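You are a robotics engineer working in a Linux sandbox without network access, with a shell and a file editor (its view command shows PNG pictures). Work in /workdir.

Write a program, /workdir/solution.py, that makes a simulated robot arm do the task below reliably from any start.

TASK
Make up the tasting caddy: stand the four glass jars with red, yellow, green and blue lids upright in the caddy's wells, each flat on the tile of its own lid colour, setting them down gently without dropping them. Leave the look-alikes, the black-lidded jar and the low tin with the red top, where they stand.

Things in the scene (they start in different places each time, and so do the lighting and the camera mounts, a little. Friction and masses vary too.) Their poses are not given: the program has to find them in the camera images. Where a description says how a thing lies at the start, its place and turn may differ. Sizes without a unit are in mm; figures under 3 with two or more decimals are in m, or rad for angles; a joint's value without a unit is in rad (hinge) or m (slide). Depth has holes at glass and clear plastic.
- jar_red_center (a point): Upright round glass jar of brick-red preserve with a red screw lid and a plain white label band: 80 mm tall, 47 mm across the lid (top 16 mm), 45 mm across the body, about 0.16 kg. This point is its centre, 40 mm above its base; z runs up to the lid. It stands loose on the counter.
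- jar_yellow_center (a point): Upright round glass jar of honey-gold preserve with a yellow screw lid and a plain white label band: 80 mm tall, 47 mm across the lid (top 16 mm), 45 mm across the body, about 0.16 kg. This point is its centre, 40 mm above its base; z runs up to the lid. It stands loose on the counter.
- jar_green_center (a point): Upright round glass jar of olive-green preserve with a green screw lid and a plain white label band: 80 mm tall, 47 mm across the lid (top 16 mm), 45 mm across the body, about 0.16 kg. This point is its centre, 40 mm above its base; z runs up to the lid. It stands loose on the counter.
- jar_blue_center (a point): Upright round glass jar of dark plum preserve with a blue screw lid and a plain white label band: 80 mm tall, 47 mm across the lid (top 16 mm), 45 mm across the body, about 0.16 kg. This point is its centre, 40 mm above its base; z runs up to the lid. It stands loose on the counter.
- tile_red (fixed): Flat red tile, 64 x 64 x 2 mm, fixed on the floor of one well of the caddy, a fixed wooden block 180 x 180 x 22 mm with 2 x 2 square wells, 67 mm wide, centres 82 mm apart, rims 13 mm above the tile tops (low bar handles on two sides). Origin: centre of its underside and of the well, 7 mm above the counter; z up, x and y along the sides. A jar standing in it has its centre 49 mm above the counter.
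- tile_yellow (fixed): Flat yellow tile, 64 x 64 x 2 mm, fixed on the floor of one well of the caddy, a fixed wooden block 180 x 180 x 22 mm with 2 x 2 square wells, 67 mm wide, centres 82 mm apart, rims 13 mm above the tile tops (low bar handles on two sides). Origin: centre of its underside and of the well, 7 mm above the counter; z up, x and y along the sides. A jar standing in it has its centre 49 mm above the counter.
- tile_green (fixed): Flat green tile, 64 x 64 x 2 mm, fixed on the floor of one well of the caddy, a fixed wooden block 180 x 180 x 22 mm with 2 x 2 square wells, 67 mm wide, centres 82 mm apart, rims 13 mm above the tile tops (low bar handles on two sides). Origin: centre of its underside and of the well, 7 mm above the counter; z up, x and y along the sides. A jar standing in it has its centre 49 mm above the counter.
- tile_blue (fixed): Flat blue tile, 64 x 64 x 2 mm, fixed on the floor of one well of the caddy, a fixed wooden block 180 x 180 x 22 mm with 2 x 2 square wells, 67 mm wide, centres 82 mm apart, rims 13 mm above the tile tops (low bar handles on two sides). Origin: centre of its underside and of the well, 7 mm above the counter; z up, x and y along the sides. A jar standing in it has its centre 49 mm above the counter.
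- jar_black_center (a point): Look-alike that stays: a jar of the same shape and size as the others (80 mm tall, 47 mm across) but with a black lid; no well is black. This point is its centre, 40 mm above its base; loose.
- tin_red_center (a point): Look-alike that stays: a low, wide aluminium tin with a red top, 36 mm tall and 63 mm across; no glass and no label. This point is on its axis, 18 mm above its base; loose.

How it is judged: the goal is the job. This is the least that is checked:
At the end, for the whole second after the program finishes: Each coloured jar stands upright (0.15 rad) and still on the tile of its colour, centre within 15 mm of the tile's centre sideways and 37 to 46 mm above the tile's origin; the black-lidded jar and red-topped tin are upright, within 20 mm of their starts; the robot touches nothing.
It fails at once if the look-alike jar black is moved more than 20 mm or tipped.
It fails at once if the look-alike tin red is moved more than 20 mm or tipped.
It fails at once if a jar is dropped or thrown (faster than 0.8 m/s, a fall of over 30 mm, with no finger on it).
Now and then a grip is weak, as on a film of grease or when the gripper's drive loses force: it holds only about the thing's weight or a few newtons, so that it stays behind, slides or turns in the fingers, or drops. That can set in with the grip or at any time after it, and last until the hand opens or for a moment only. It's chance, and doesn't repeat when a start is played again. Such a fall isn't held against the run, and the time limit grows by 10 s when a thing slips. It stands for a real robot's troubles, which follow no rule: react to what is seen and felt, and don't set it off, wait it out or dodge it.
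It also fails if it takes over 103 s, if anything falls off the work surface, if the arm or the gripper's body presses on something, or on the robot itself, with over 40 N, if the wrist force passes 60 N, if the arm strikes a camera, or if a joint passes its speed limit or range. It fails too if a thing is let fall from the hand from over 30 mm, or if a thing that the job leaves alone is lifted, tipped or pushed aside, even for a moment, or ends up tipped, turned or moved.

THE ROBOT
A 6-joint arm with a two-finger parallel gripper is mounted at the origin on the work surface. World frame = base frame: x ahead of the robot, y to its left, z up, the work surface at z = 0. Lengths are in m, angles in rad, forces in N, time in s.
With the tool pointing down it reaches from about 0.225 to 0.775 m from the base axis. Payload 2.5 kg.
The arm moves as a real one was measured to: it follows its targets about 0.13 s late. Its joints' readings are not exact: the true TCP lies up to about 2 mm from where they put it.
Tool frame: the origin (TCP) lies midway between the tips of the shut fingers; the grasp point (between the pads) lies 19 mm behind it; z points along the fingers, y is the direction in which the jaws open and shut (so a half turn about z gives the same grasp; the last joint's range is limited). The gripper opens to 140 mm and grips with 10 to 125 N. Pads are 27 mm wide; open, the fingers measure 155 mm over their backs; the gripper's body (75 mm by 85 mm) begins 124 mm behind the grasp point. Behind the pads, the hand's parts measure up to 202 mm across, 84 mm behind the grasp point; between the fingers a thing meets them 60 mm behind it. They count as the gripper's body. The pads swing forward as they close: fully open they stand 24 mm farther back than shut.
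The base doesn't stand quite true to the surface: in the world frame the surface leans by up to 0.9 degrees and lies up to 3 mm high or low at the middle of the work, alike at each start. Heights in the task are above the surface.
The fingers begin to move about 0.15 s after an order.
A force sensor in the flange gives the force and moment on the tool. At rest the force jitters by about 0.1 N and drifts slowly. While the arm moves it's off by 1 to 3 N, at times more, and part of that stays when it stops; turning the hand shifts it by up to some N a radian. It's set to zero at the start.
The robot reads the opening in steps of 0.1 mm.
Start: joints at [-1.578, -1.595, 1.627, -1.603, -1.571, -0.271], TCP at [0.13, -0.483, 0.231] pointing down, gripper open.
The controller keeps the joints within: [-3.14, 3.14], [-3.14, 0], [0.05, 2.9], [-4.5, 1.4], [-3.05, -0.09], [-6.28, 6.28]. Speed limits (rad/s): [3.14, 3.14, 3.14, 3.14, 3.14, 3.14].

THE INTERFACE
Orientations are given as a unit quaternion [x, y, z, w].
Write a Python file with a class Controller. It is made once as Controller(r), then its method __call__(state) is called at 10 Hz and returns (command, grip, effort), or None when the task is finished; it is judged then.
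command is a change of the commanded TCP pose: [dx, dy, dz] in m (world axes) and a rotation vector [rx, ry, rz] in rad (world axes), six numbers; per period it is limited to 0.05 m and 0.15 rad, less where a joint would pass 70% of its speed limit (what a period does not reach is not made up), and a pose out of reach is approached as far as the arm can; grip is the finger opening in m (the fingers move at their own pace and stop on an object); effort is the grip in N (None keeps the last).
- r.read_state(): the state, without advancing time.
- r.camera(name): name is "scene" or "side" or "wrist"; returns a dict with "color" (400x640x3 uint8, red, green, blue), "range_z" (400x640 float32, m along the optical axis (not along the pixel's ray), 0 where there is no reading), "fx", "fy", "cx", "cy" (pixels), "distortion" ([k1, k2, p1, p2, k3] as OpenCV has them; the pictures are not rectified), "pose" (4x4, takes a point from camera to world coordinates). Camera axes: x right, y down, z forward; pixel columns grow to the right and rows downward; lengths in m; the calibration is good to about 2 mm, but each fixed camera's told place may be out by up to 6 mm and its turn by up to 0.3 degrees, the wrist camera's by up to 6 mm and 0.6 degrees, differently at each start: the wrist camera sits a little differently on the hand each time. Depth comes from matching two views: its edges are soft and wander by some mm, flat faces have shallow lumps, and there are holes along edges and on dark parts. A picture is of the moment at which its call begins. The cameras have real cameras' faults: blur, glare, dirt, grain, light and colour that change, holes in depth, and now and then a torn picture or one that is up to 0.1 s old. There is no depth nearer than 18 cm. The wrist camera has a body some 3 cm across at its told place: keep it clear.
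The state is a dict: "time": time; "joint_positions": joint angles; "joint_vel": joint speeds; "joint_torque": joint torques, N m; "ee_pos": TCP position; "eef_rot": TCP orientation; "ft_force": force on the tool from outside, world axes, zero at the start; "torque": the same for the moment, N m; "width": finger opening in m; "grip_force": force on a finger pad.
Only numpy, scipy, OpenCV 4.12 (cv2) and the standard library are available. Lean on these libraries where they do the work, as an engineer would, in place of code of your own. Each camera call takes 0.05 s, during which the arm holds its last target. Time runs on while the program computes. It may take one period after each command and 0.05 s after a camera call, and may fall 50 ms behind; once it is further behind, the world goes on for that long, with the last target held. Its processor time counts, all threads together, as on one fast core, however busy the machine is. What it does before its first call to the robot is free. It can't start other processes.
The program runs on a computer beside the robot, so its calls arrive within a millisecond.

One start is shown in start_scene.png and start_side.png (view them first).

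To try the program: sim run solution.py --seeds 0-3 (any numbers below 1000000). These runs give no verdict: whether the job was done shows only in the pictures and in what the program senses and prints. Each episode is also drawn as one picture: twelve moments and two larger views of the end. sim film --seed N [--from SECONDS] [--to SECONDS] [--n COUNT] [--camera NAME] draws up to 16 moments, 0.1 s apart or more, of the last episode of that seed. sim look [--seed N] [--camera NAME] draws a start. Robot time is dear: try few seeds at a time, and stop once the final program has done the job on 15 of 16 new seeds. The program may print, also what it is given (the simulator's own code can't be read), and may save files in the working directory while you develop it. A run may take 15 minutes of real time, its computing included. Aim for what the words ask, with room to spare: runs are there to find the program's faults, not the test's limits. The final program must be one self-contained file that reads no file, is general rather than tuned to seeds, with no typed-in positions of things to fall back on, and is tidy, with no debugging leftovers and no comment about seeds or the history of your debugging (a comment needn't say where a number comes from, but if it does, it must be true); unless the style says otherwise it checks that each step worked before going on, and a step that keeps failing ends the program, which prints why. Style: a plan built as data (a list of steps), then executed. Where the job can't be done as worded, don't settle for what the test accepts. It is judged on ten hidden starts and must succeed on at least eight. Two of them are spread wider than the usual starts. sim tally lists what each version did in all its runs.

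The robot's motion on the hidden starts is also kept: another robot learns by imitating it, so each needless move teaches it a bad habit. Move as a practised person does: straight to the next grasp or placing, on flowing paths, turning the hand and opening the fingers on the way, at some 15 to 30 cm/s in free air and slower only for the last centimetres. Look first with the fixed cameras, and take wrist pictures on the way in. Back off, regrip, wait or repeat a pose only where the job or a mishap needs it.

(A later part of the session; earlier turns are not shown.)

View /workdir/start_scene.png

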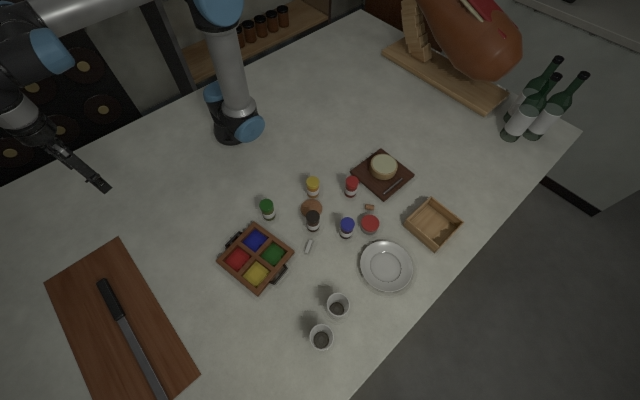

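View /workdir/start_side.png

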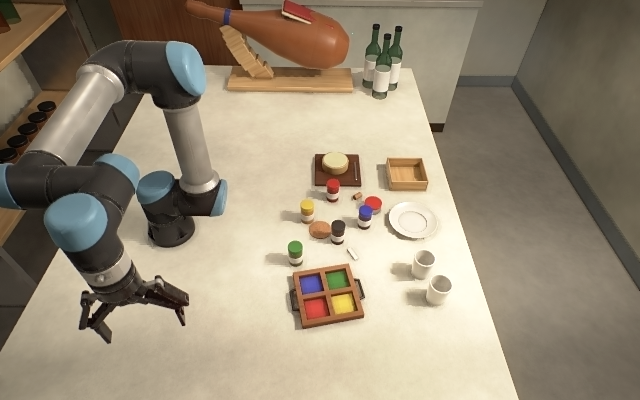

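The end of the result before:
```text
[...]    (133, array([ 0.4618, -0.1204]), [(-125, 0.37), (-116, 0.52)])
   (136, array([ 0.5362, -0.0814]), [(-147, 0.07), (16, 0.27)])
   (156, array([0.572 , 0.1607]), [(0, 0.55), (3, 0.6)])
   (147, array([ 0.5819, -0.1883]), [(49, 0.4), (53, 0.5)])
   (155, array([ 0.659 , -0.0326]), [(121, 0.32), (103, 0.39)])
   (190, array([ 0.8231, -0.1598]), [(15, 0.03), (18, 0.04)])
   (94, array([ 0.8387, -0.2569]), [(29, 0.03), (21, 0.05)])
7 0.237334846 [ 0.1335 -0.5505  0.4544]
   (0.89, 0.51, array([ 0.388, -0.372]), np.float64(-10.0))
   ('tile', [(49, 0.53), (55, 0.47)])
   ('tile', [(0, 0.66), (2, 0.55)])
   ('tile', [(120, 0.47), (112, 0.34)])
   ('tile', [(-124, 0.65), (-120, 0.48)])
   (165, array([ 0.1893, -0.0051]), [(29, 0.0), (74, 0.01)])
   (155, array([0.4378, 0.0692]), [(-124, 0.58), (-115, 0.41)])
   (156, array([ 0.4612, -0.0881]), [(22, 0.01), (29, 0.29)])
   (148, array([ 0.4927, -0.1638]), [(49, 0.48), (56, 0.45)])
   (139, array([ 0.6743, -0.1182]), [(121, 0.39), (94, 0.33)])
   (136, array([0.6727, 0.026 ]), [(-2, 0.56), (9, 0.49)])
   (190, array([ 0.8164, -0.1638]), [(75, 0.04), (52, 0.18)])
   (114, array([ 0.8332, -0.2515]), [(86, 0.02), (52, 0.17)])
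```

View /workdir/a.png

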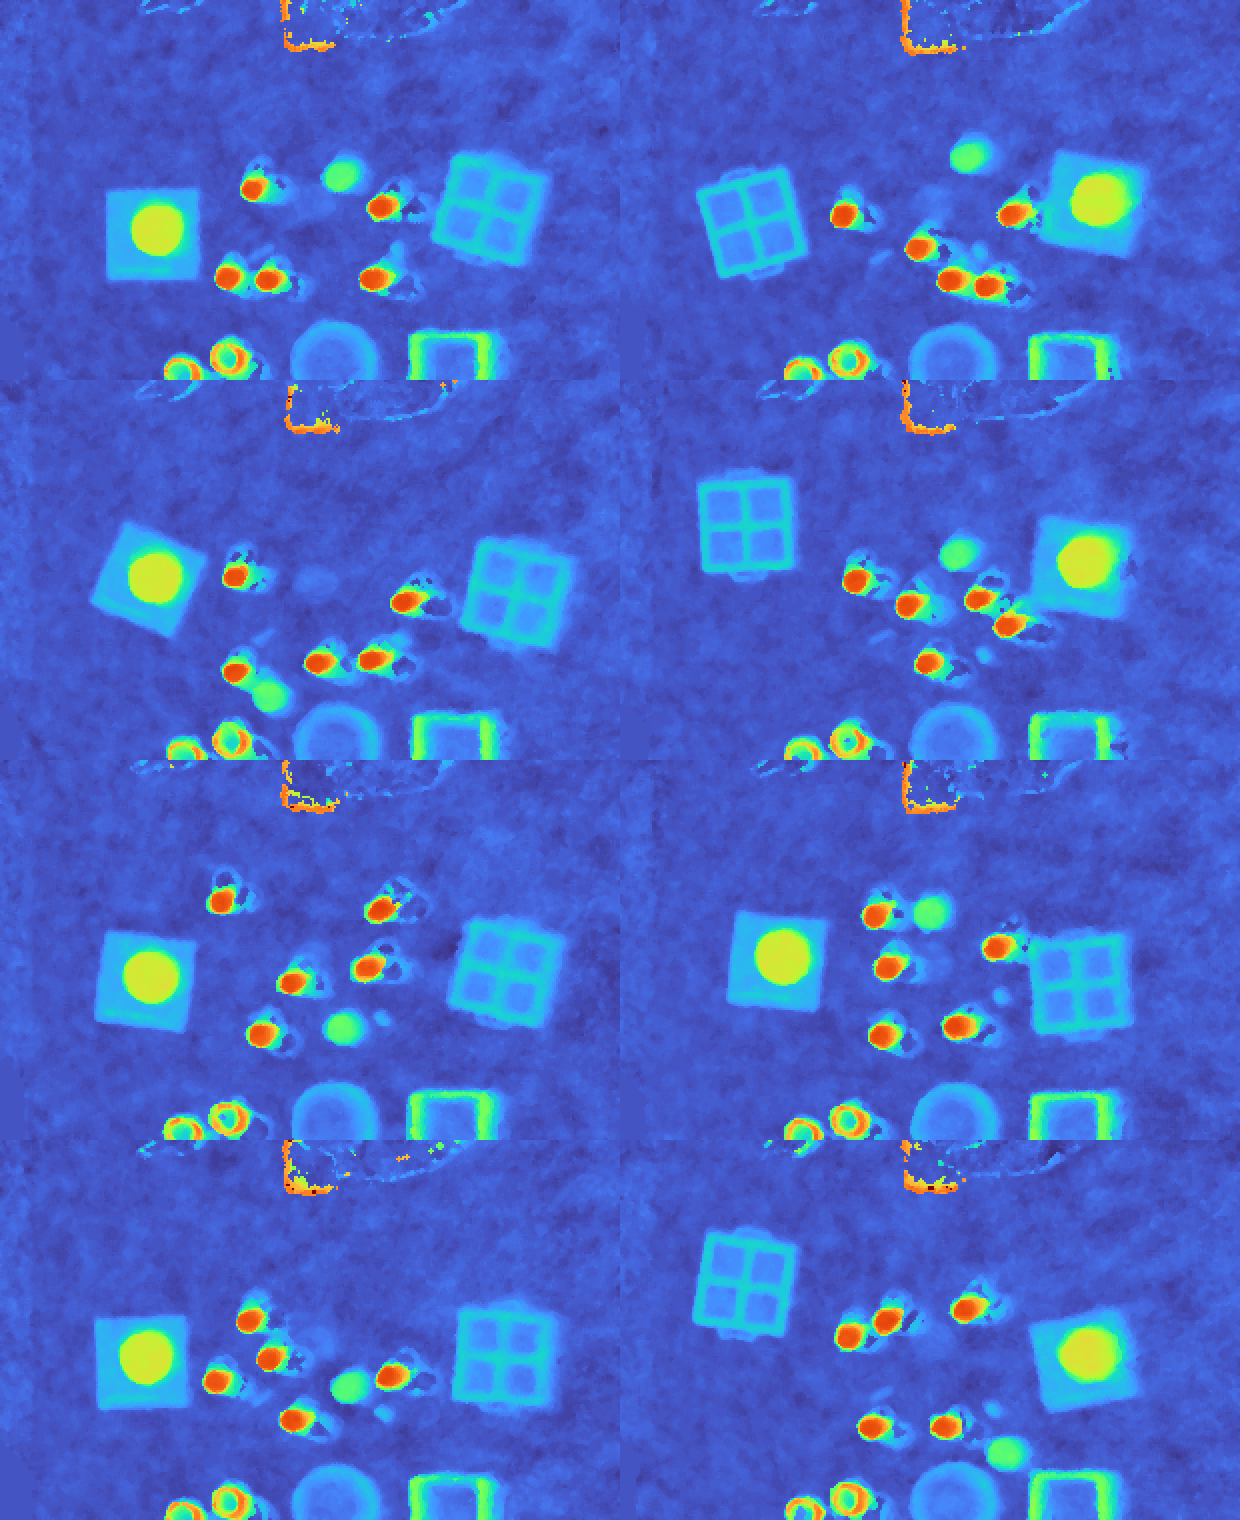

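```bash
cd /workdir; sed '/^if __name__/,$d' p1.py > exp1.py; cat >> exp1.py <<'E'
import pickle
def chroma(rgb):
    r, g, b = np.moveaxis(rgb, -1, 0)
    return (r - (g + b) / 2 + 0.866j * (g - b)) / (rgb.max(-1) + 0.5)
def lids(views):
    sc=0
    for v in views:
        h=v.cloud()[...,2]
        f=np.where(v.depth>0,np.exp(-((h-.079)/.01)**2),.4).astype(np.float32)
        sc=sc+v.sample(at_height(GRID,.08),f)/2
    r=CELL*np.hypot(*np.mgrid[-10:11,-10:11]);a=r<.02;b=(r>.03)&(r<.04)
    s=cv2.filter2D(sc,-1,a/a.sum()-b/b.sum())
    pk=(s==ndimage.maximum_filter(s,9))&(s>.3)
    return GRID[pk],s[pk]
def assign(views,xy,z):
    S=np.array([[np.mean([likeness(np.median(v.sample(at_height(p+disc(.014,.003),z)),0),c) for v in views]) for p in xy] for c in COLOURS])
    i,j=optimize.linear_sum_assignment(-S);print(S[i,j]);return dict(zip(COLOURS,xy[j]))
def down(y): return Rotation.from_euler('xz',[np.pi,y])
def path(pts,rad=.05,vend=0):
    pts=np.array(pts);out=[pts[0]]
    t=np.linspace(0,1,25)[:,None]
    for a,b,c in zip(pts,pts[1:],pts[2:]):
        la,lc=np.linalg.norm(a-b),np.linalg.norm(c-b)
        p=b+(a-b)*min(.5,rad/la);q=b+(c-b)*min(.5,rad/lc)
        out+=list((1-t)**2*p+2*t*(1-t)*b+t*t*q)
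    out=np.array(out+[pts[-1]]);s=np.r_[0,np.cumsum(np.linalg.norm(np.diff(out,axis=0),axis=1))]
    u=np.linspace(0,s[-1],400);v=np.minimum(.27,np.minimum(np.sqrt(2*.5*u),np.sqrt(2*.25*(u[-1]-u))))
    T=np.r_[0,np.cumsum(2*np.diff(u)/(v[1:]+v[:-1]))];n=int(np.ceil(T[-1]/.1));uu=np.interp(np.linspace(0,T[-1],n+1)[1:],T,u)
    return np.array([np.interp(uu,s,out[:,k]) for k in range(3)]).T,uu/s[-1]
class Controller:
    def __init__(s,r): s.r=r;s.g=s.run();s.log=[];s.pics=[];s.grip=.14;s.tag=''
    def __call__(s,st):
        s.st=st;o=next(s.g,None)
        s.log.append((s.tag,st,s.lean.apply(s.p)+s.lift,s.grip))
        if o is None: pickle.dump((s.log,s.pics,s.info),open('/workdir/data/e_%d.pkl'%(s.info[2][1]*1000),'wb'))
        return o
    def step(s,p=None,R=None):
        p=s.p if p is None else p;R=s.R if R is None else R
        c=np.r_[s.lean.apply(p-s.p),s.lean.apply((R*s.R.inv()).as_rotvec())];s.p,s.R=p,R
        return c,s.grip,30
    def go(s,pts,R,cam=True):
        P,f=path([s.p]+pts);R0=s.R;w=(R*R0.inv()).as_rotvec()
        for k,(p,x) in enumerate(zip(P,f)):
            x=np.clip((x-.1)/.7,0,1)
            yield s.step(p,Rotation.from_rotvec(w*x*x*(3-2*x))*R0)
            if cam and (len(P)-k<16 or k<6) and k%2==0: s.pics.append((s.tag,s.r.read_state(),s.r.camera('wrist')))
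    def run(s):
        vs=[View([s.r.camera(n) for _ in range(3)]) for n in('scene','side')];s.lean,s.lift=level(vs)
        s.pics.append(('start',s.st,s.r.camera('wrist')))
        H,o=survey(vs);c,yaw=o[0][2],np.radians(o[0][3])
        xy,sc=lids(vs);print(xy,sc);J=assign(vs,xy,.08);W=assign(vs,c+WELLS@turn2(yaw).T,.009)
        s.info=(s.lean.as_quat(),s.lift,c,yaw,J,W)
        s.p=s.lean.inv().apply(s.st['ee_pos']-s.lift);s.R=s.lean.inv()*Rotation.from_quat(s.st['eef_rot'])
        y=-1.3;xy=list(xy)
        for col in COLOURS:
            j=J[col];xy=[q for q in xy if np.linalg.norm(q-j)>.01]
            ys=y+np.linspace(-1.5,1.5,31)
            cl=[min(.07,min(np.linalg.norm(j+sg*.045*np.array([np.sin(a),-np.cos(a)])-q) for q in xy for sg in(1,-1)))-.005*abs(a-y)-.003*abs(a) for a in ys];y=ys[np.argmax(cl)]
            s.tag='reach '+col;s.grip=.08
            yield from s.go([at_height(s.p[:2],max(.16,s.p[2]+.001)),at_height(j,.16),at_height(j,.045)],down(y))
            s.tag='close '+col;s.grip=0
            for _ in range(9): yield s.step()
            s.tag='carry '+col;w=W[col]
            yield from s.go([at_height(j,.19),at_height(w,.19),at_height(w,.06)],down(y))
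            s.tag='set '+col;yield s.step();f0=s.st['ft_force'][2]
            while s.p[2]>.047 and s.st['ft_force'][2]-f0<1.5: yield s.step(s.p-.0012*UP)
            for _ in range(3): yield s.step()
            s.tag='open '+col;s.grip=.075
            for _ in range(7): yield s.step()
        s.tag='up'
        yield from s.go([at_height(s.p[:2],.2)],down(y))
        for n in('scene','side'): s.pics.append((n,s.st,s.r.camera(n)))
E
time sim run exp1.py --seeds 0-1; ls data pics
```

```text
seed 0: stopped at 43.21 s: the program stopped with an error, or used up its computing time (43.21 s, 0.06 s of it while the program computed)
  peaks (forces smoothed over 0.04 s; joint_speed as a share of its limit): {'wrist_N': 24.1, 'joint_speed': 0.24}
  printed:
    Traceback (most recent call last):
      File "/workdir/exp1.py", line 167, in __call__
        if o is None: pickle.dump((s.log,s.pics,s.info),open('/workdir/data/e_%d.pkl'%(s.info[2][1]*1000),'wb'))
                      ~~~~~~~~~~~^^^^^^^^^^^^^^^^^^^^^^^^^^^^^^^^^^^^^^^^^^^^^^^^^^^^^^^^^^^^^^^^^^^^^^^^^^^^^^^
    OSError: [Errno 27] File too large
    [[ 0.48  -0.12 ]
     [ 0.512  0.136]
     [ 0.656 -0.172]
     [ 0.656  0.116]
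     [ 0.66  -0.092]] [0.8932113  0.853948   0.9215133  0.9037688  0.89286345]
    [0.29592609 0.3019665  0.18104409 0.29892828]
    [0.29120552 0.2244454  0.08786472 0.22615738]
seed 1: stopped at 41.38 s: the program stopped with an error, or used up its computing time (41.38 s, 0.08 s of it while the program computed)
  peaks (forces smoothed over 0.04 s; joint_speed as a share of its limit): {'wrist_N': 20.35, 'joint_speed': 0.28}
  printed:
    Traceback (most recent call last):
      File "/workdir/exp1.py", line 167, in __call__
        if o is None: pickle.dump((s.log,s.pics,s.info),open('/workdir/data/e_%d.pkl'%(s.info[2][1]*1000),'wb'))
                      ~~~~~~~~~~~^^^^^^^^^^^^^^^^^^^^^^^^^^^^^^^^^^^^^^^^^^^^^^^^^^^^^^^^^^^^^^^^^^^^^^^^^^^^^^^
    OSError: [Errno 27] File too large
    [[ 0.528  0.156]
     [ 0.532 -0.18 ]
     [ 0.596 -0.032]
     [ 0.66   0.032]
     [ 0.672  0.104]] [0.8960736  0.91170967 0.88497436 0.91406614 0.9159471 ]
    [0.32539689 0.29896734 0.15664263 0.34136579]
    [0.3560766  0.31933254 0.14639982 0.29873896]
seed 0 drawn, picture: /workdir/pics/film_10_0.png
seed 1 drawn, picture: /workdir/pics/film_10_1.png
2 run
data:
e_-355.pkl
e_352.pkl
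s0.pkl
s1.pkl
s2.pkl
s3.pkl
s4.pkl
s5.pkl
s6.pkl
s7.pkl

pics:
film_10_0.png
film_10_1.png

real	1m46.238s
user	0m0.037s
sys	0m0.016s
```

View /workdir/pics/film_10_0.png

```bash
cd /workdir; ls -la data; df -h . | tail -1; cat > salv.py <<'E'
import pickle,numpy as np
for n,o in(('352',0),('-355',1)):
    u=pickle._Unpickler(open(f'data/e_{n}.pkl','rb'))
    try:u.load()
    except Exception as e: print(repr(e))
    log=u.metastack[0][0]
    pics=[x for m in u.metastack for x in m if isinstance(x,tuple) and len(x)==3 and isinstance(x[2],dict)]
    print(len(log),len(pics));pickle.dump((log,pics),open(f'data/e{o}.pkl','wb'))
np.set_printoptions(precision=1,suppress=True,linewidth=200)
for t,s,p,g in log[:135]: print(t,round(s['time'],2),p*1e3,(s['ee_pos']-p)*1e3,s['ft_force'],s['torque']*100,round(s['width']*1e3,1),round(s['grip_force'],1))
E
python3 salv.py; rm data/e_*
```

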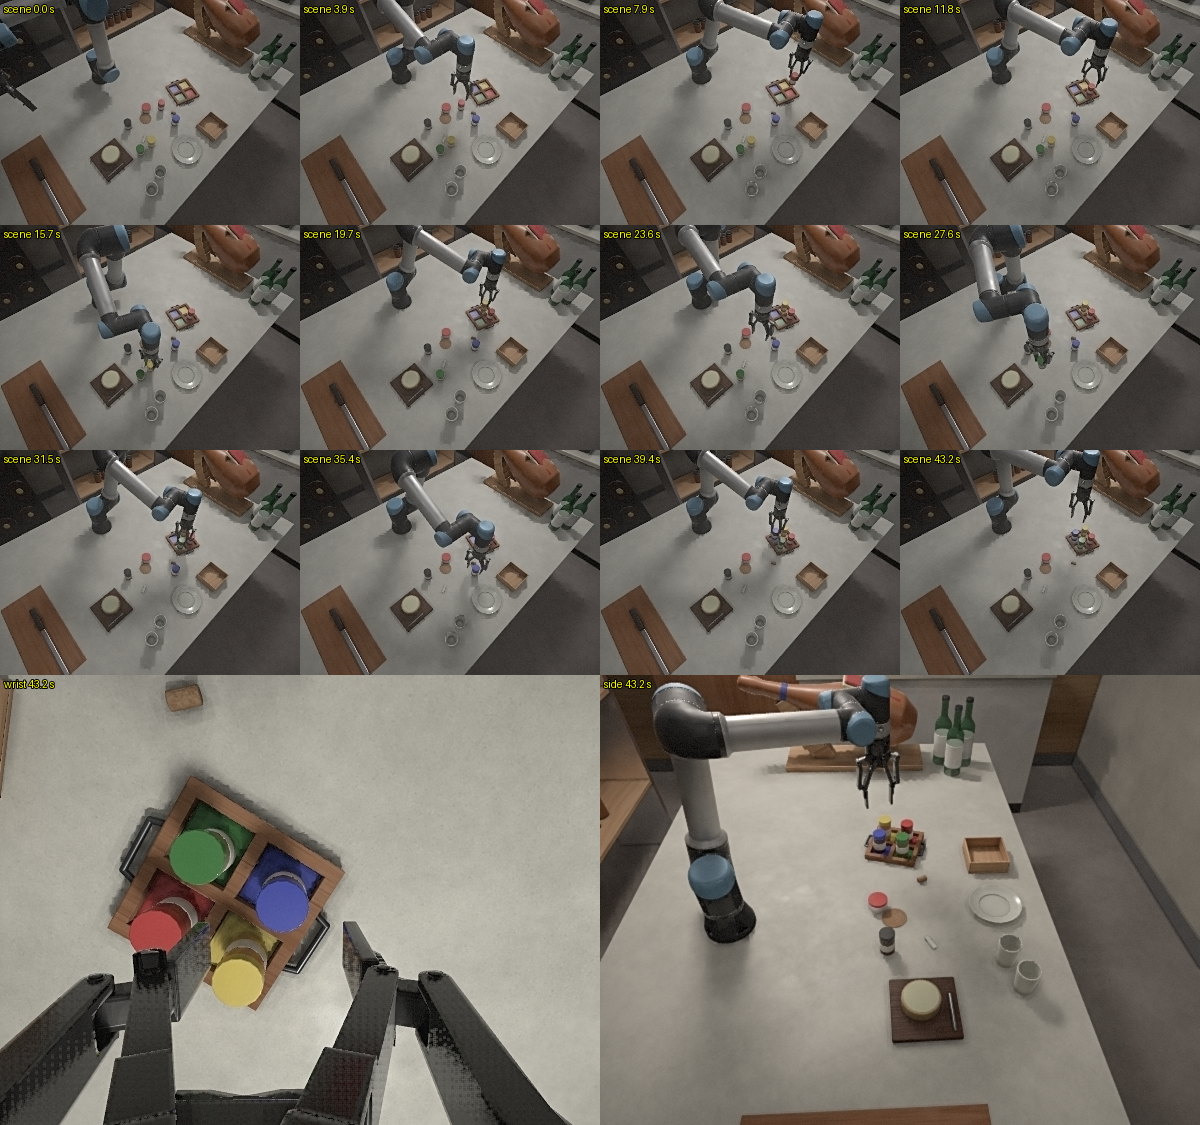

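```text
total 229128
drwxr-xr-x 2 agent agent     4096 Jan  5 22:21 .
drwxr-xr-x 4 agent agent     4096 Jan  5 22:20 ..
-rw-r--r-- 1 agent agent 67108864 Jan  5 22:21 e_-355.pkl
-rw-r--r-- 1 agent agent 67108864 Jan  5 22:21 e_352.pkl
-rw-r--r-- 1 agent agent 12547537 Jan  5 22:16 s0.pkl
-rw-r--r-- 1 agent agent 12547537 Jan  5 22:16 s1.pkl
-rw-r--r-- 1 agent agent 12547537 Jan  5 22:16 s2.pkl
-rw-r--r-- 1 agent agent 12547537 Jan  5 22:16 s3.pkl
-rw-r--r-- 1 agent agent 12547537 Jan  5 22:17 s4.pkl
-rw-r--r-- 1 agent agent 12547537 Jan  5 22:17 s5.pkl
-rw-r--r-- 1 agent agent 12547537 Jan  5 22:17 s6.pkl
-rw-r--r-- 1 agent agent 12547537 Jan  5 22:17 s7.pkl
/dev/vda        252G  2.0G   80G   3% /
EOFError()
382 37
EOFError()
365 37
reach red 0.0 [ 131.4 -481.   231.7] [-1.1 -1.7 -0.5] [0. 0. 0.] [0.6 0.4 0.2] 140.1 0.0
reach red 0.53 [ 135.3 -474.8  231.2] [-4.8 -7.6  0.1] [-0.7  0.2  0. ] [-2.2  1.4 -0.6] 140.1 0.0
reach red 0.68 [ 141.8 -464.4  230.1] [ -9.9 -15.8   1.4] [ 0.1 -0.1 -0.9] [-9.1  5.3  0.6] 117.7 0.0
reach red 0.78 [ 150.9 -449.9  228.5] [-15.5 -24.9   2.5] [-0.4 -0.3 -0.7] [-8.6  5.3 -0.1] 92.7 0.0
reach red 0.93 [ 162.6 -431.2  226.5] [-20.1 -32.3   3.5] [-1.5 -0.5 -0.2] [-13.6   8.5   0.2] 80.0 0.0
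reach red 1.03 [ 176.4 -408.9  224. ] [-26.1 -41.9   4.6] [-1.  -1.5  1.4] [-10.2   5.7   0.6] 80.0 0.0
reach red 1.18 [ 190.6 -386.3  221.5] [-27.1 -43.8   5. ] [-1.9 -1.1 -0.2] [-17.9  11.5   0.2] 80.0 0.0
reach red 1.28 [ 204.7 -363.7  219. ] [-29.5 -47.9   5.4] [0.2 0.3 0.6] [-6.4  2.8 -0.2] 80.0 0.0
reach red 1.38 [ 218.8 -341.1  216.5] [-29.9 -48.8   5.5] [1.2 0.7 0.8] [-1.2  0.2  0.7] 80.0 0.0
reach red 1.48 [ 232.9 -318.5  214. ] [-30.  -49.    5.6] [0.7 0.4 0.9] [-0.9 -0.5  0.4] 80.0 0.0
reach red 1.58 [ 247.1 -295.8  211.5] [-30.  -49.    5.6] [-0.5  1.2 -1.2] [-0.3 -0.8 -0.2] 80.0 0.0
reach red 1.68 [ 261.2 -273.2  208.9] [-30.  -49.    5.5] [-0.6  0.1 -0. ] [ 1.  -0.4 -0.4] 80.0 0.0
reach red 1.78 [ 275.3 -250.6  206.4] [-29.9 -49.1   5.5] [-1.   0.7  0.6] [-0.7  0.1 -0.4] 80.0 0.0
reach red 1.88 [ 289.4 -228.   203.9] [-29.9 -49.1   5.5] [-0.6  1.   1.6] [-1.  -0.6  0.6] 80.0 0.0
reach red 1.98 [ 303.6 -205.3  201.4] [-29.9 -49.1   5.5] [-0.5 -0.   0.5] [-1.1 -0.5  0.3] 80.0 0.0
reach red 2.08 [ 317.7 -182.7  198.9] [-29.9 -49.1   5.5] [ 1.2  1.4 -0.1] [ 0.2 -0.6  0.1] 80.0 0.0
reach red 2.18 [ 331.8 -160.1  196.4] [-29.9 -49.2   5.5] [ 0.9  1.  -0.6] [-1.  -0.8 -0.9] 80.0 0.0
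reach red 2.28 [ 345.9 -137.5  193.9] [-29.9 -49.2   5.5] [1.2 0.6 1.1] [-0.3 -0.1 -1. ] 80.0 0.0
reach red 2.38 [ 360.1 -114.9  191.4] [-30.  -49.3   5.5] [0.4 0.8 0.5] [ 0.4 -1.3 -0.4] 80.0 0.0
reach red 2.48 [374.2 -92.2 188.9] [-30.  -49.3   5.5] [ 0.7  0.4 -0.6] [-1.1 -0.3 -0.2] 80.0 0.0
reach red 2.58 [388.3 -69.6 186.3] [-30.  -49.3   5.5] [ 0.4  1.3 -0.2] [-1.4 -0.3  0.5] 80.0 0.0
reach red 2.68 [402.4 -47.  183.8] [-30.1 -49.4   5.5] [ 0.2 -1.   0.9] [-1.2 -0.5  0.3] 80.0 0.0
reach red 2.78 [416.6 -24.4 181.3] [-30.1 -49.4   5.5] [0.  0.7 1.9] [-0.8 -0.5  0.7] 80.0 0.0
reach red 2.88 [430.7  -1.7 178.8] [-30.1 -49.4   5.6] [-0.9  0.6  0.4] [-1.8 -0.6 -0.4] 80.0 0.0
reach red 2.98 [444.8  20.9 176.3] [-30.1 -49.4   5.6] [-0.9 -0.  -0.5] [-1.  -1.3  0.2] 80.0 0.0
reach red 3.08 [458.9  43.5 173.8] [-30.1 -49.4   5.6] [-0.4 -0.3 -1.2] [-1.8 -1.3 -0.4] 80.0 0.0
reach red 3.18 [473.1  66.1 171.3] [-30.1 -49.4   5.7] [-0.1 -0.1 -0.3] [-1.4 -0.7 -0.4] 80.0 0.0
reach red 3.28 [487.2  88.8 168.8] [-30.2 -49.4   5.7] [ 0.6  0.7 -0.7] [-1.6 -0.5 -0.1] 80.0 0.0
reach red 3.43 [501.3 111.4 166.2] [-27.8 -45.1   5.1] [-0.1 -1.1  0.8] [-14.1   8.6   1.3] 80.0 0.0
reach red 3.53 [514.5 132.5 159.8] [-28.7 -47.    9.5] [-2.7 -0.2 -0.5] [-5.6  1.7  0.3] 80.0 0.0
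reach red 3.68 [523.6 147.3 144.6] [-21.9 -35.9  21.1] [-0.9 -0.7 -1.1] [-11.7   7.8   0.7] 80.0 0.0
reach red 3.78 [527.4 153.5 125.2] [-14.7 -25.   34.3] [0.9 1.3 1.5] [ 2.9 -4.1  0.2] 80.0 0.0
reach red 3.93 [528.  154.7 106.8] [-5.  -8.7 36.5] [-0.9  0.6 -0.2] [ 2.2 -3.5  1.4] 80.0 0.0
reach red 4.03 [528.  154.9  90.8] [-1.4 -3.2 36.8] [ 0.2  1.9 -0.3] [ 6.8 -5.3 -0.3] 80.0 0.0
reach red 4.18 [528.  155.1  77.3] [-0.1 -0.6 29.4] [ 0.1 -0.1  1. ] [ 0.4 -2.9  0.7] 80.0 0.0
reach red 4.28 [528.  155.2  66.2] [ 0.1 -0.4 27. ] [ 0.2  0.8 -0.2] [-1.  -0.8  0. ] 80.0 0.0
reach red 4.43 [528.  155.3  57.6] [ 0.  -0.2 19.8] [ 0.2 -0.2  0.9] [-1.  -1.1  0.6] 80.0 0.0
reach red 4.53 [528.  155.4  51.5] [ 0.1 -0.2 16.5] [0.5 0.5 0.1] [-1.  -1.3  0.9] 80.0 0.0
reach red 4.68 [528.  155.4  48.1] [-0.1 -0.1  9.7] [0.5 0.2 0.1] [-1.3 -1.6  0.1] 80.0 0.0
reach red 4.78 [528.  155.4  46.5] [-0.  -0.1  6.2] [ 0.3  0.2 -0.2] [-1.3 -0.9  0.5] 80.0 0.0
close red 4.93 [528.  155.4  46.5] [-0.1 -0.   1.9] [-0.1  0.1  0.4] [-1.7 -1.   0.4] 80.0 0.0
close red 5.03 [528.  155.4  46.5] [-0.1 -0.   0.5] [ 0.2 -0.   0.3] [-2.  -1.2 -0.6] 80.0 0.0
close red 5.13 [528.  155.4  46.5] [-0.  -0.   0.1] [0.6 0.4 0.4] [-1.3 -1.   0.9] 70.0 0.0
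close red 5.23 [528.  155.4  46.5] [-0.1 -0.   0. ] [1.6 2.2 8.6] [ 25.6 -14.4   1.9] 45.6 27.0
close red 5.33 [528.  155.4  46.5] [0.1 0.  0.1] [-0.3  0.7  2. ] [-0.9  6.   1.2] 45.4 29.4
close red 5.43 [528.  155.4  46.5] [0.1 0.  0.1] [0.1 0.3 2.4] [-1.1  6.5  0.5] 45.4 29.5
close red 5.53 [528.  155.4  46.5] [0.1 0.  0.1] [-0.   0.3  2.6] [-1.2  6.4  0.5] 45.4 29.5
close red 5.63 [528.  155.4  46.5] [0.1 0.  0.1] [0.2 0.5 2.3] [-2.1  7.6  0.8] 45.4 29.5
close red 5.73 [528.  155.4  46.5] [0.1 0.  0.2] [-0.1  0.4  2.4] [-2.   6.9  0.9] 45.4 29.5
carry red 5.83 [528.  155.4  49. ] [ 0.1  0.  -2.3] [-0.2  0.3  2.4] [-1.4  7.2  0.4] 45.4 29.5
carry red 5.93 [528.  155.3  56.1] [-0.1  0.1 -9.1] [ 0.1  0.5 -2. ] [-3.6 -0.1  0.1] 45.3 29.8
carry red 6.08 [528.  155.2  67.9] [ -0.3   0.2 -18.3] [ 0.7 -0.  -2.2] [-2.6 -1.1  1.2] 45.3 29.8
carry red 6.18 [528.  155.   84.6] [ -0.3   0.3 -28.8] [ 0.   0.3 -2.7] [-1.2 -0.9 -0.2] 45.3 29.8
carry red 6.33 [528.  154.7 106. ] [ -0.2   0.5 -37.2] [-0.5  0.6 -4.3] [-1.4  0.5  0.1] 45.3 29.8
carry red 6.43 [527.9 154.4 131.7] [ -0.2   0.6 -48.6] [ 1.1  1.4 -2.7] [-1.2 -1.8  0.4] 45.3 29.8
carry red 6.58 [528.1 152.4 157.9] [ -0.2   2.3 -50.9] [-0.7  0.3 -3.3] [-3.1  2.1  1. ] 45.3 29.8
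carry red 6.68 [529.6 139.7 180.4] [ -1.6  14.4 -52.1] [-1.2 -0.9 -2.9] [ 0.8 -2.7  0.2] 45.3 29.8
carry red 6.78 [532.5 115.9 190.2] [ -3.8  35.1 -37.1] [-1.2  2.3 -2.4] [19.9 -0.3  0.3] 45.3 29.8
carry red 6.88 [535.7  89.8 190.7] [ -5.4  49.6 -16.2] [ 0.6  2.1 -0.9] [25.1 -0.   0.3] 45.3 29.8
carry red 6.98 [538.9  63.6 190.4] [-6.1 55.  -4. ] [-0.3  0.8 -0.6] [ 8.8 -1.6  0.3] 45.3 29.8
carry red 7.08 [542.1  37.5 190.1] [-6.4 56.2 -0.3] [-0.1  1.  -0.8] [ 0.3 -1.2 -0.3] 45.3 29.8
carry red 7.18 [545.3  11.3 189.8] [-6.6 56.5  0.4] [-1.1  1.1 -2.9] [-1.3 -2.4 -0.1] 45.3 29.8
carry red 7.28 [548.5 -14.8 189.4] [-6.6 56.6  0.5] [ 0.2 -1.2 -2.5] [-2.4 -1.8 -0.6] 45.3 29.8
carry red 7.38 [551.7 -41.  189.1] [-6.6 56.6  0.5] [-1.  -0.  -1.8] [-2.5 -2.2 -0.4] 45.3 29.8
carry red 7.48 [554.9 -67.1 188.8] [-6.6 56.6  0.5] [ 0.5  0.4 -1.1] [-3.7 -2.2 -0.3] 45.3 29.8
carry red 7.58 [558.1 -93.3 188.5] [-6.6 56.6  0.5] [-0.4  0.5 -1.9] [-3.  -2.3  0. ] 45.3 29.8
carry red 7.68 [ 561.3 -119.4  188.2] [-6.6 56.7  0.6] [ 0.1 -1.5 -1.1] [-3.3 -2.6  0.1] 45.3 29.8
carry red 7.78 [ 564.5 -145.6  187.8] [-6.6 56.7  0.6] [-0.4 -1.1 -0.9] [-3.  -1.9  0. ] 45.3 29.8
carry red 7.88 [ 567.7 -171.7  187.5] [-6.6 56.7  0.6] [ 0.3  0.8 -2.4] [-2.5 -1.1  0.4] 45.3 29.8
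carry red 7.98 [ 570.9 -197.9  187.2] [-6.6 56.7  0.6] [-0.3  0.5 -0.5] [-4.2 -2.3  0.5] 45.3 29.8
carry red 8.08 [ 574.1 -224.   186.9] [-6.6 56.7  0.6] [-0.4  0.7 -1.4] [-3.7 -1.8 -0. ] 45.3 29.8
carry red 8.18 [ 577.3 -250.1  186.6] [-6.6 56.7  0.6] [ 0.2  0.4 -2.4] [-3.6 -1.3  0.2] 45.3 29.8
carry red 8.28 [ 580.5 -276.3  186.2] [-6.6 56.7  0.6] [-0.9  1.2 -1. ] [-3.6 -1.2 -0.1] 45.3 29.8
carry red 8.38 [ 583.7 -302.4  185.9] [-6.6 56.7  0.7] [-0.2  0.6 -0.6] [-2.5 -1.7 -0. ] 45.3 29.8
carry red 8.48 [ 586.9 -328.6  185.6] [-6.6 56.7  0.6] [ 0.9  1.2 -2.9] [-3.4 -1.8  1.3] 45.3 29.8
carry red 8.63 [ 590.1 -354.6  183.5] [-6.2 51.7  2.2] [-0.4  2.5 -1.8] [20.1  1.4  0.1] 45.3 29.8
carry red 8.73 [ 592.7 -375.8  171.4] [-5.9 50.7 14.1] [ 1.1  0.5 -2.4] [ 3.8 -0.8  1. ] 45.3 29.8
carry red 8.88 [ 594.  -385.3  151.2] [-3.6 30.8 30.5] [-0.2  0.5 -0.7] [10.7 -0.7  0.3] 45.3 29.8
carry red 8.98 [ 594.2 -386.6  131. ] [-1.7 15.3 40.4] [ 0.1 -1.  -0.6] [-22.4  -3.8   0.6] 45.3 29.8
carry red 9.13 [ 594.2 -386.4  113.2] [-0.5  2.4 36.9] [-0.1 -0.2  0.2] [-14.6  -4.1   0.1] 45.3 29.8
carry red 9.23 [ 594.2 -386.2   97.7] [-0.   0.1 35.9] [ 0.9  0.1 -1. ] [-7.1 -2.1  1. ] 45.3 29.8
carry red 9.38 [ 594.2 -386.1   84.6] [-0.1 -0.2 28.2] [-1.  -0.1 -1.1] [-5.3 -2.6 -0.2] 45.3 29.8
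carry red 9.48 [ 594.2 -385.9   73.9] [ 0.  -0.3 26. ] [ 0.1  0.6 -2.1] [-4.4 -1.5  0.9] 45.3 29.8
carry red 9.63 [ 594.2 -385.8   65.6] [-0.1 -0.1 18.8] [-0.2  0.1 -1.2] [-6.1 -2.5 -0.2] 45.3 29.8
carry red 9.73 [ 594.2 -385.8   59.7] [-0.1 -0.1 15.8] [ 0.4  0.2 -1.3] [-3.9 -1.   0.2] 45.3 29.8
carry red 9.88 [ 594.2 -385.7   56.4] [-0.2  0.   9.1] [ 0.1  0.  -1.5] [-2.6 -2.4 -0.4] 45.3 29.8
carry red 9.98 [ 594.2 -385.7   54.9] [-0.1  0.1  5.8] [ 0.2  0.6 -2.4] [-3.3 -1.5  0.7] 45.3 29.8
set red 10.13 [ 594.2 -385.7   54.9] [-0.2  0.1  1.5] [ 0.4  0.1 -1.3] [-4.8 -1.9  1.5] 45.3 29.8
set red 10.23 [ 594.2 -385.7   53.7] [-0.1  0.1  1.4] [ 0.5 -0.  -1.5] [-3.9 -2.2  1.2] 45.3 29.8
set red 10.33 [ 594.2 -385.7   52.5] [-0.1  0.1  2.1] [ 0.6  0.1 -1.8] [-5.  -1.4  0.3] 45.3 29.8
set red 10.43 [ 594.2 -385.7   51.3] [-0.1  0.1  2.3] [ 0.5  0.2 -0.9] [-3.9 -2.2  1.1] 45.3 29.8
set red 10.53 [ 594.2 -385.6   50.1] [-0.1  0.1  2.4] [ 0.6  0.3 -1.9] [-4.3 -1.5  0.9] 45.3 29.8
set red 10.63 [ 594.2 -385.6   48.9] [-0.1  0.1  2.3] [ 0.6  0.3 -2.1] [-3.6 -1.5  1. ] 45.3 29.8
set red 10.73 [ 594.2 -385.6   47.7] [-0.1  0.1  2.4] [ 0.1  0.2 -0.5] [1.1 4.2 1. ] 45.3 29.9
set red 10.83 [ 594.2 -385.6   47.7] [ 0.1 -0.3  2. ] [-3.5  1.3 12.3] [ 49.9 133.2   5.7] 45.3 30.8
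set red 10.93 [ 594.2 -385.6   47.7] [ 0.2 -0.6  1.9] [-5.4  2.1 18.6] [ 84.3 199.5   6. ] 45.4 31.3
set red 11.03 [ 594.2 -385.6   47.7] [ 0.2 -0.7  1.9] [-5.4  2.7 19.5] [ 91.1 210.9   6.9] 45.4 31.4
open red 11.13 [ 594.2 -385.6   47.7] [ 0.2 -0.7  1.9] [-5.6  2.6 19.8] [ 91.9 211.9   6.8] 45.4 31.4
open red 11.23 [ 594.2 -385.6   47.7] [ 0.2 -0.7  1.9] [-5.6  2.3 19.5] [ 91.9 212.7   6.7] 45.4 31.4
open red 11.33 [ 594.2 -385.6   47.7] [ 0.2 -0.3  1. ] [ 0.2  1.3 -0.1] [0.7 1.3 0.6] 55.3 0.0
open red 11.43 [ 594.2 -385.6   47.7] [-0.  -0.   0.1] [0.2 0.5 0.2] [-2.7 -0.6  1.4] 74.6 0.0
open red 11.53 [ 594.2 -385.6   47.7] [-0.  0.  0.] [0.8 0.1 0.3] [-2.3 -0.9  0.9] 74.9 0.0
open red 11.63 [ 594.2 -385.6   47.7] [0. 0. 0.] [0.6 0.4 0.5] [-2.5 -2.4  1.8] 74.9 0.0
open red 11.73 [ 594.2 -385.6   47.7] [ 0.  0. -0.] [0.6 0.3 0.1] [-2.5 -1.3  2. ] 74.9 0.0
reach yellow 11.83 [ 594.2 -385.6   50.2] [-0.   0.  -2.5] [0.6 0.3 0.3] [-2.2 -1.3  1.2] 74.9 0.0
reach yellow 11.93 [ 594.2 -385.7   57.6] [-0.1  0.2 -9.5] [0.8 0.1 0.2] [-2.9 -1.2  1.7] 74.9 0.0
reach yellow 12.08 [ 594.2 -385.9   69.9] [ -0.1   0.3 -19. ] [ 0.7  0.  -1.4] [-2.  -1.   0.7] 80.0 0.0
reach yellow 12.18 [ 594.2 -386.1   87.2] [ -0.2   0.5 -29.9] [-0.   0.4 -0.7] [-0.9 -1.   0. ] 80.0 0.0
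reach yellow 12.33 [ 594.1 -386.3  109.5] [ -0.    0.4 -38.5] [ 1.  -0.6 -1.6] [-1.  -0.6  0.5] 80.0 0.0
reach yellow 12.43 [ 592.2 -380.3  134.8] [  1.9  -5.7 -49.1] [ 0.1 -0.9 -0.5] [-3.2 -0.3 -0.4] 80.0 0.0
reach yellow 12.58 [ 586.3 -361.   151.7] [  7.6 -24.3 -41.2] [ 0.9  0.5 -2.1] [-10.1  -1.6   0.5] 80.0 0.0
reach yellow 12.68 [ 578.6 -335.7  155.5] [ 13.2 -43.2 -25.3] [ 0.2 -1.7  1.2] [-24.1  -7.5   0.8] 80.0 0.0
reach yellow 12.78 [ 570.8 -310.1  155.8] [ 16.2 -52.6  -9.1] [-0.1 -1.5  2. ] [-14.9  -4.5  -0.6] 80.0 0.0
reach yellow 12.88 [ 563.  -284.4  156.1] [ 17.1 -55.   -2.3] [ 1.2 -0.5  0.8] [-3.9 -1.6  1. ] 80.0 0.0
reach yellow 13.03 [ 555.2 -258.7  156.4] [ 15.7 -50.8  -0.4] [ 0.1 -1.1  1.1] [-20.1  -5.3   1. ] 80.0 0.0
reach yellow 13.13 [ 547.4 -233.   156.8] [ 16.8 -54.5  -0.6] [0.9 0.9 1.7] [-8.3 -2.4  0.9] 80.0 0.0
reach yellow 13.28 [ 540.  -208.5  153.8] [ 15.3 -49.6   2.9] [ 1.5 -0.1 -0. ] [-18.9  -5.    0.9] 80.0 0.0
reach yellow 13.38 [ 534.5 -190.3  140.6] [ 14.2 -46.   15.7] [ 0.   0.7 -0.4] [-6.3 -2.4  0.3] 80.0 0.0
reach yellow 13.53 [ 532.3 -182.6  121.4] [  8.4 -26.4  31. ] [ 0.1 -0.5  1. ] [-8.7 -2.2  0.5] 80.0 0.0
reach yellow 13.63 [ 532.  -181.3  102.9] [  4.4 -13.3  38.3] [0.4 0.2 0.8] [9.8 1.7 0.6] 80.0 0.0
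reach yellow 13.78 [ 532.  -181.1   86.9] [ 0.9 -2.7 34.2] [-0.1 -0.1  1.3] [ 3.5  0.1 -0.1] 80.0 0.0
reach yellow 13.88 [ 532.  -180.9   73.3] [ 0.4 -1.1 32.3] [ 0.8 -0.7  0.4] [ 0.3  0.1 -0.3] 80.0 0.0
reach yellow 14.03 [ 532.  -180.8   62.2] [ 0.1 -0.4 24.8] [0.2 0.1 0.7] [-2.7 -1.1  0.4] 80.0 0.0
reach yellow 14.13 [ 532.  -180.7   53.5] [ 0.1 -0.3 21.9] [0.2 0.2 0.1] [-1.7 -0.3 -0.2] 80.0 0.0
reach yellow 14.28 [ 532.  -180.6   47.3] [-0.  -0.2 15. ] [-0.5  0.2  0.9] [-2.1 -0.6 -1.7] 80.0 0.0
reach yellow 14.38 [ 532.  -180.6   43.7] [ 0.  -0.2 11.4] [-0.4 -0.   0.4] [-2.5 -1.1  0. ] 80.0 0.0
reach yellow 14.53 [ 532.  -180.5   42.4] [-0.  -0.   5.2] [-0.   0.6 -0.1] [-2.1 -0.8  0. ] 80.0 0.0
close yellow 14.63 [ 532.  -180.5   42.4] [-0.   0.   2.2] [ 0.5  0.3 -0.1] [-2.2 -0.8  0. ] 80.0 0.0
close yellow 14.78 [ 532.  -180.5   42.4] [-0.   0.   0.2] [0.4 0.1 0.4] [-3.2 -1.8  0.4] 80.0 0.0
close yellow 14.88 [ 532.  -180.5   42.4] [-0.   0.   0.1] [0.4 0.4 0.1] [-2.4 -1.2  0.6] 70.0 0.0
close yellow 14.98 [ 532.  -180.5   42.4] [-0. -0.  0.] [ 0.5  2.6 10.4] [46.9 15.6  1.2] 45.6 27.2
close yellow 15.08 [ 532.  -180.5   42.4] [ 0.1 -0.1  0.2] [-0.2 -0.1  2.1] [ 1.  10.4  1.5] 45.4 29.4
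close yellow 15.18 [ 532.  -180.5   42.4] [ 0.1 -0.1  0.1] [-0.2  0.1  2. ] [ 1.9 11.   0.5] 45.4 29.4
close yellow 15.28 [ 532.  -180.5   42.4] [ 0.1 -0.1  0.1] [-0.3 -0.2  1.8] [ 0.4 10.7  0.7] 45.4 29.4
close yellow 15.38 [ 532.  -180.5   42.4] [ 0.1 -0.1  0.1] [0.  0.  2.2] [ 0.7 11.1  0.6] 45.4 29.4
```

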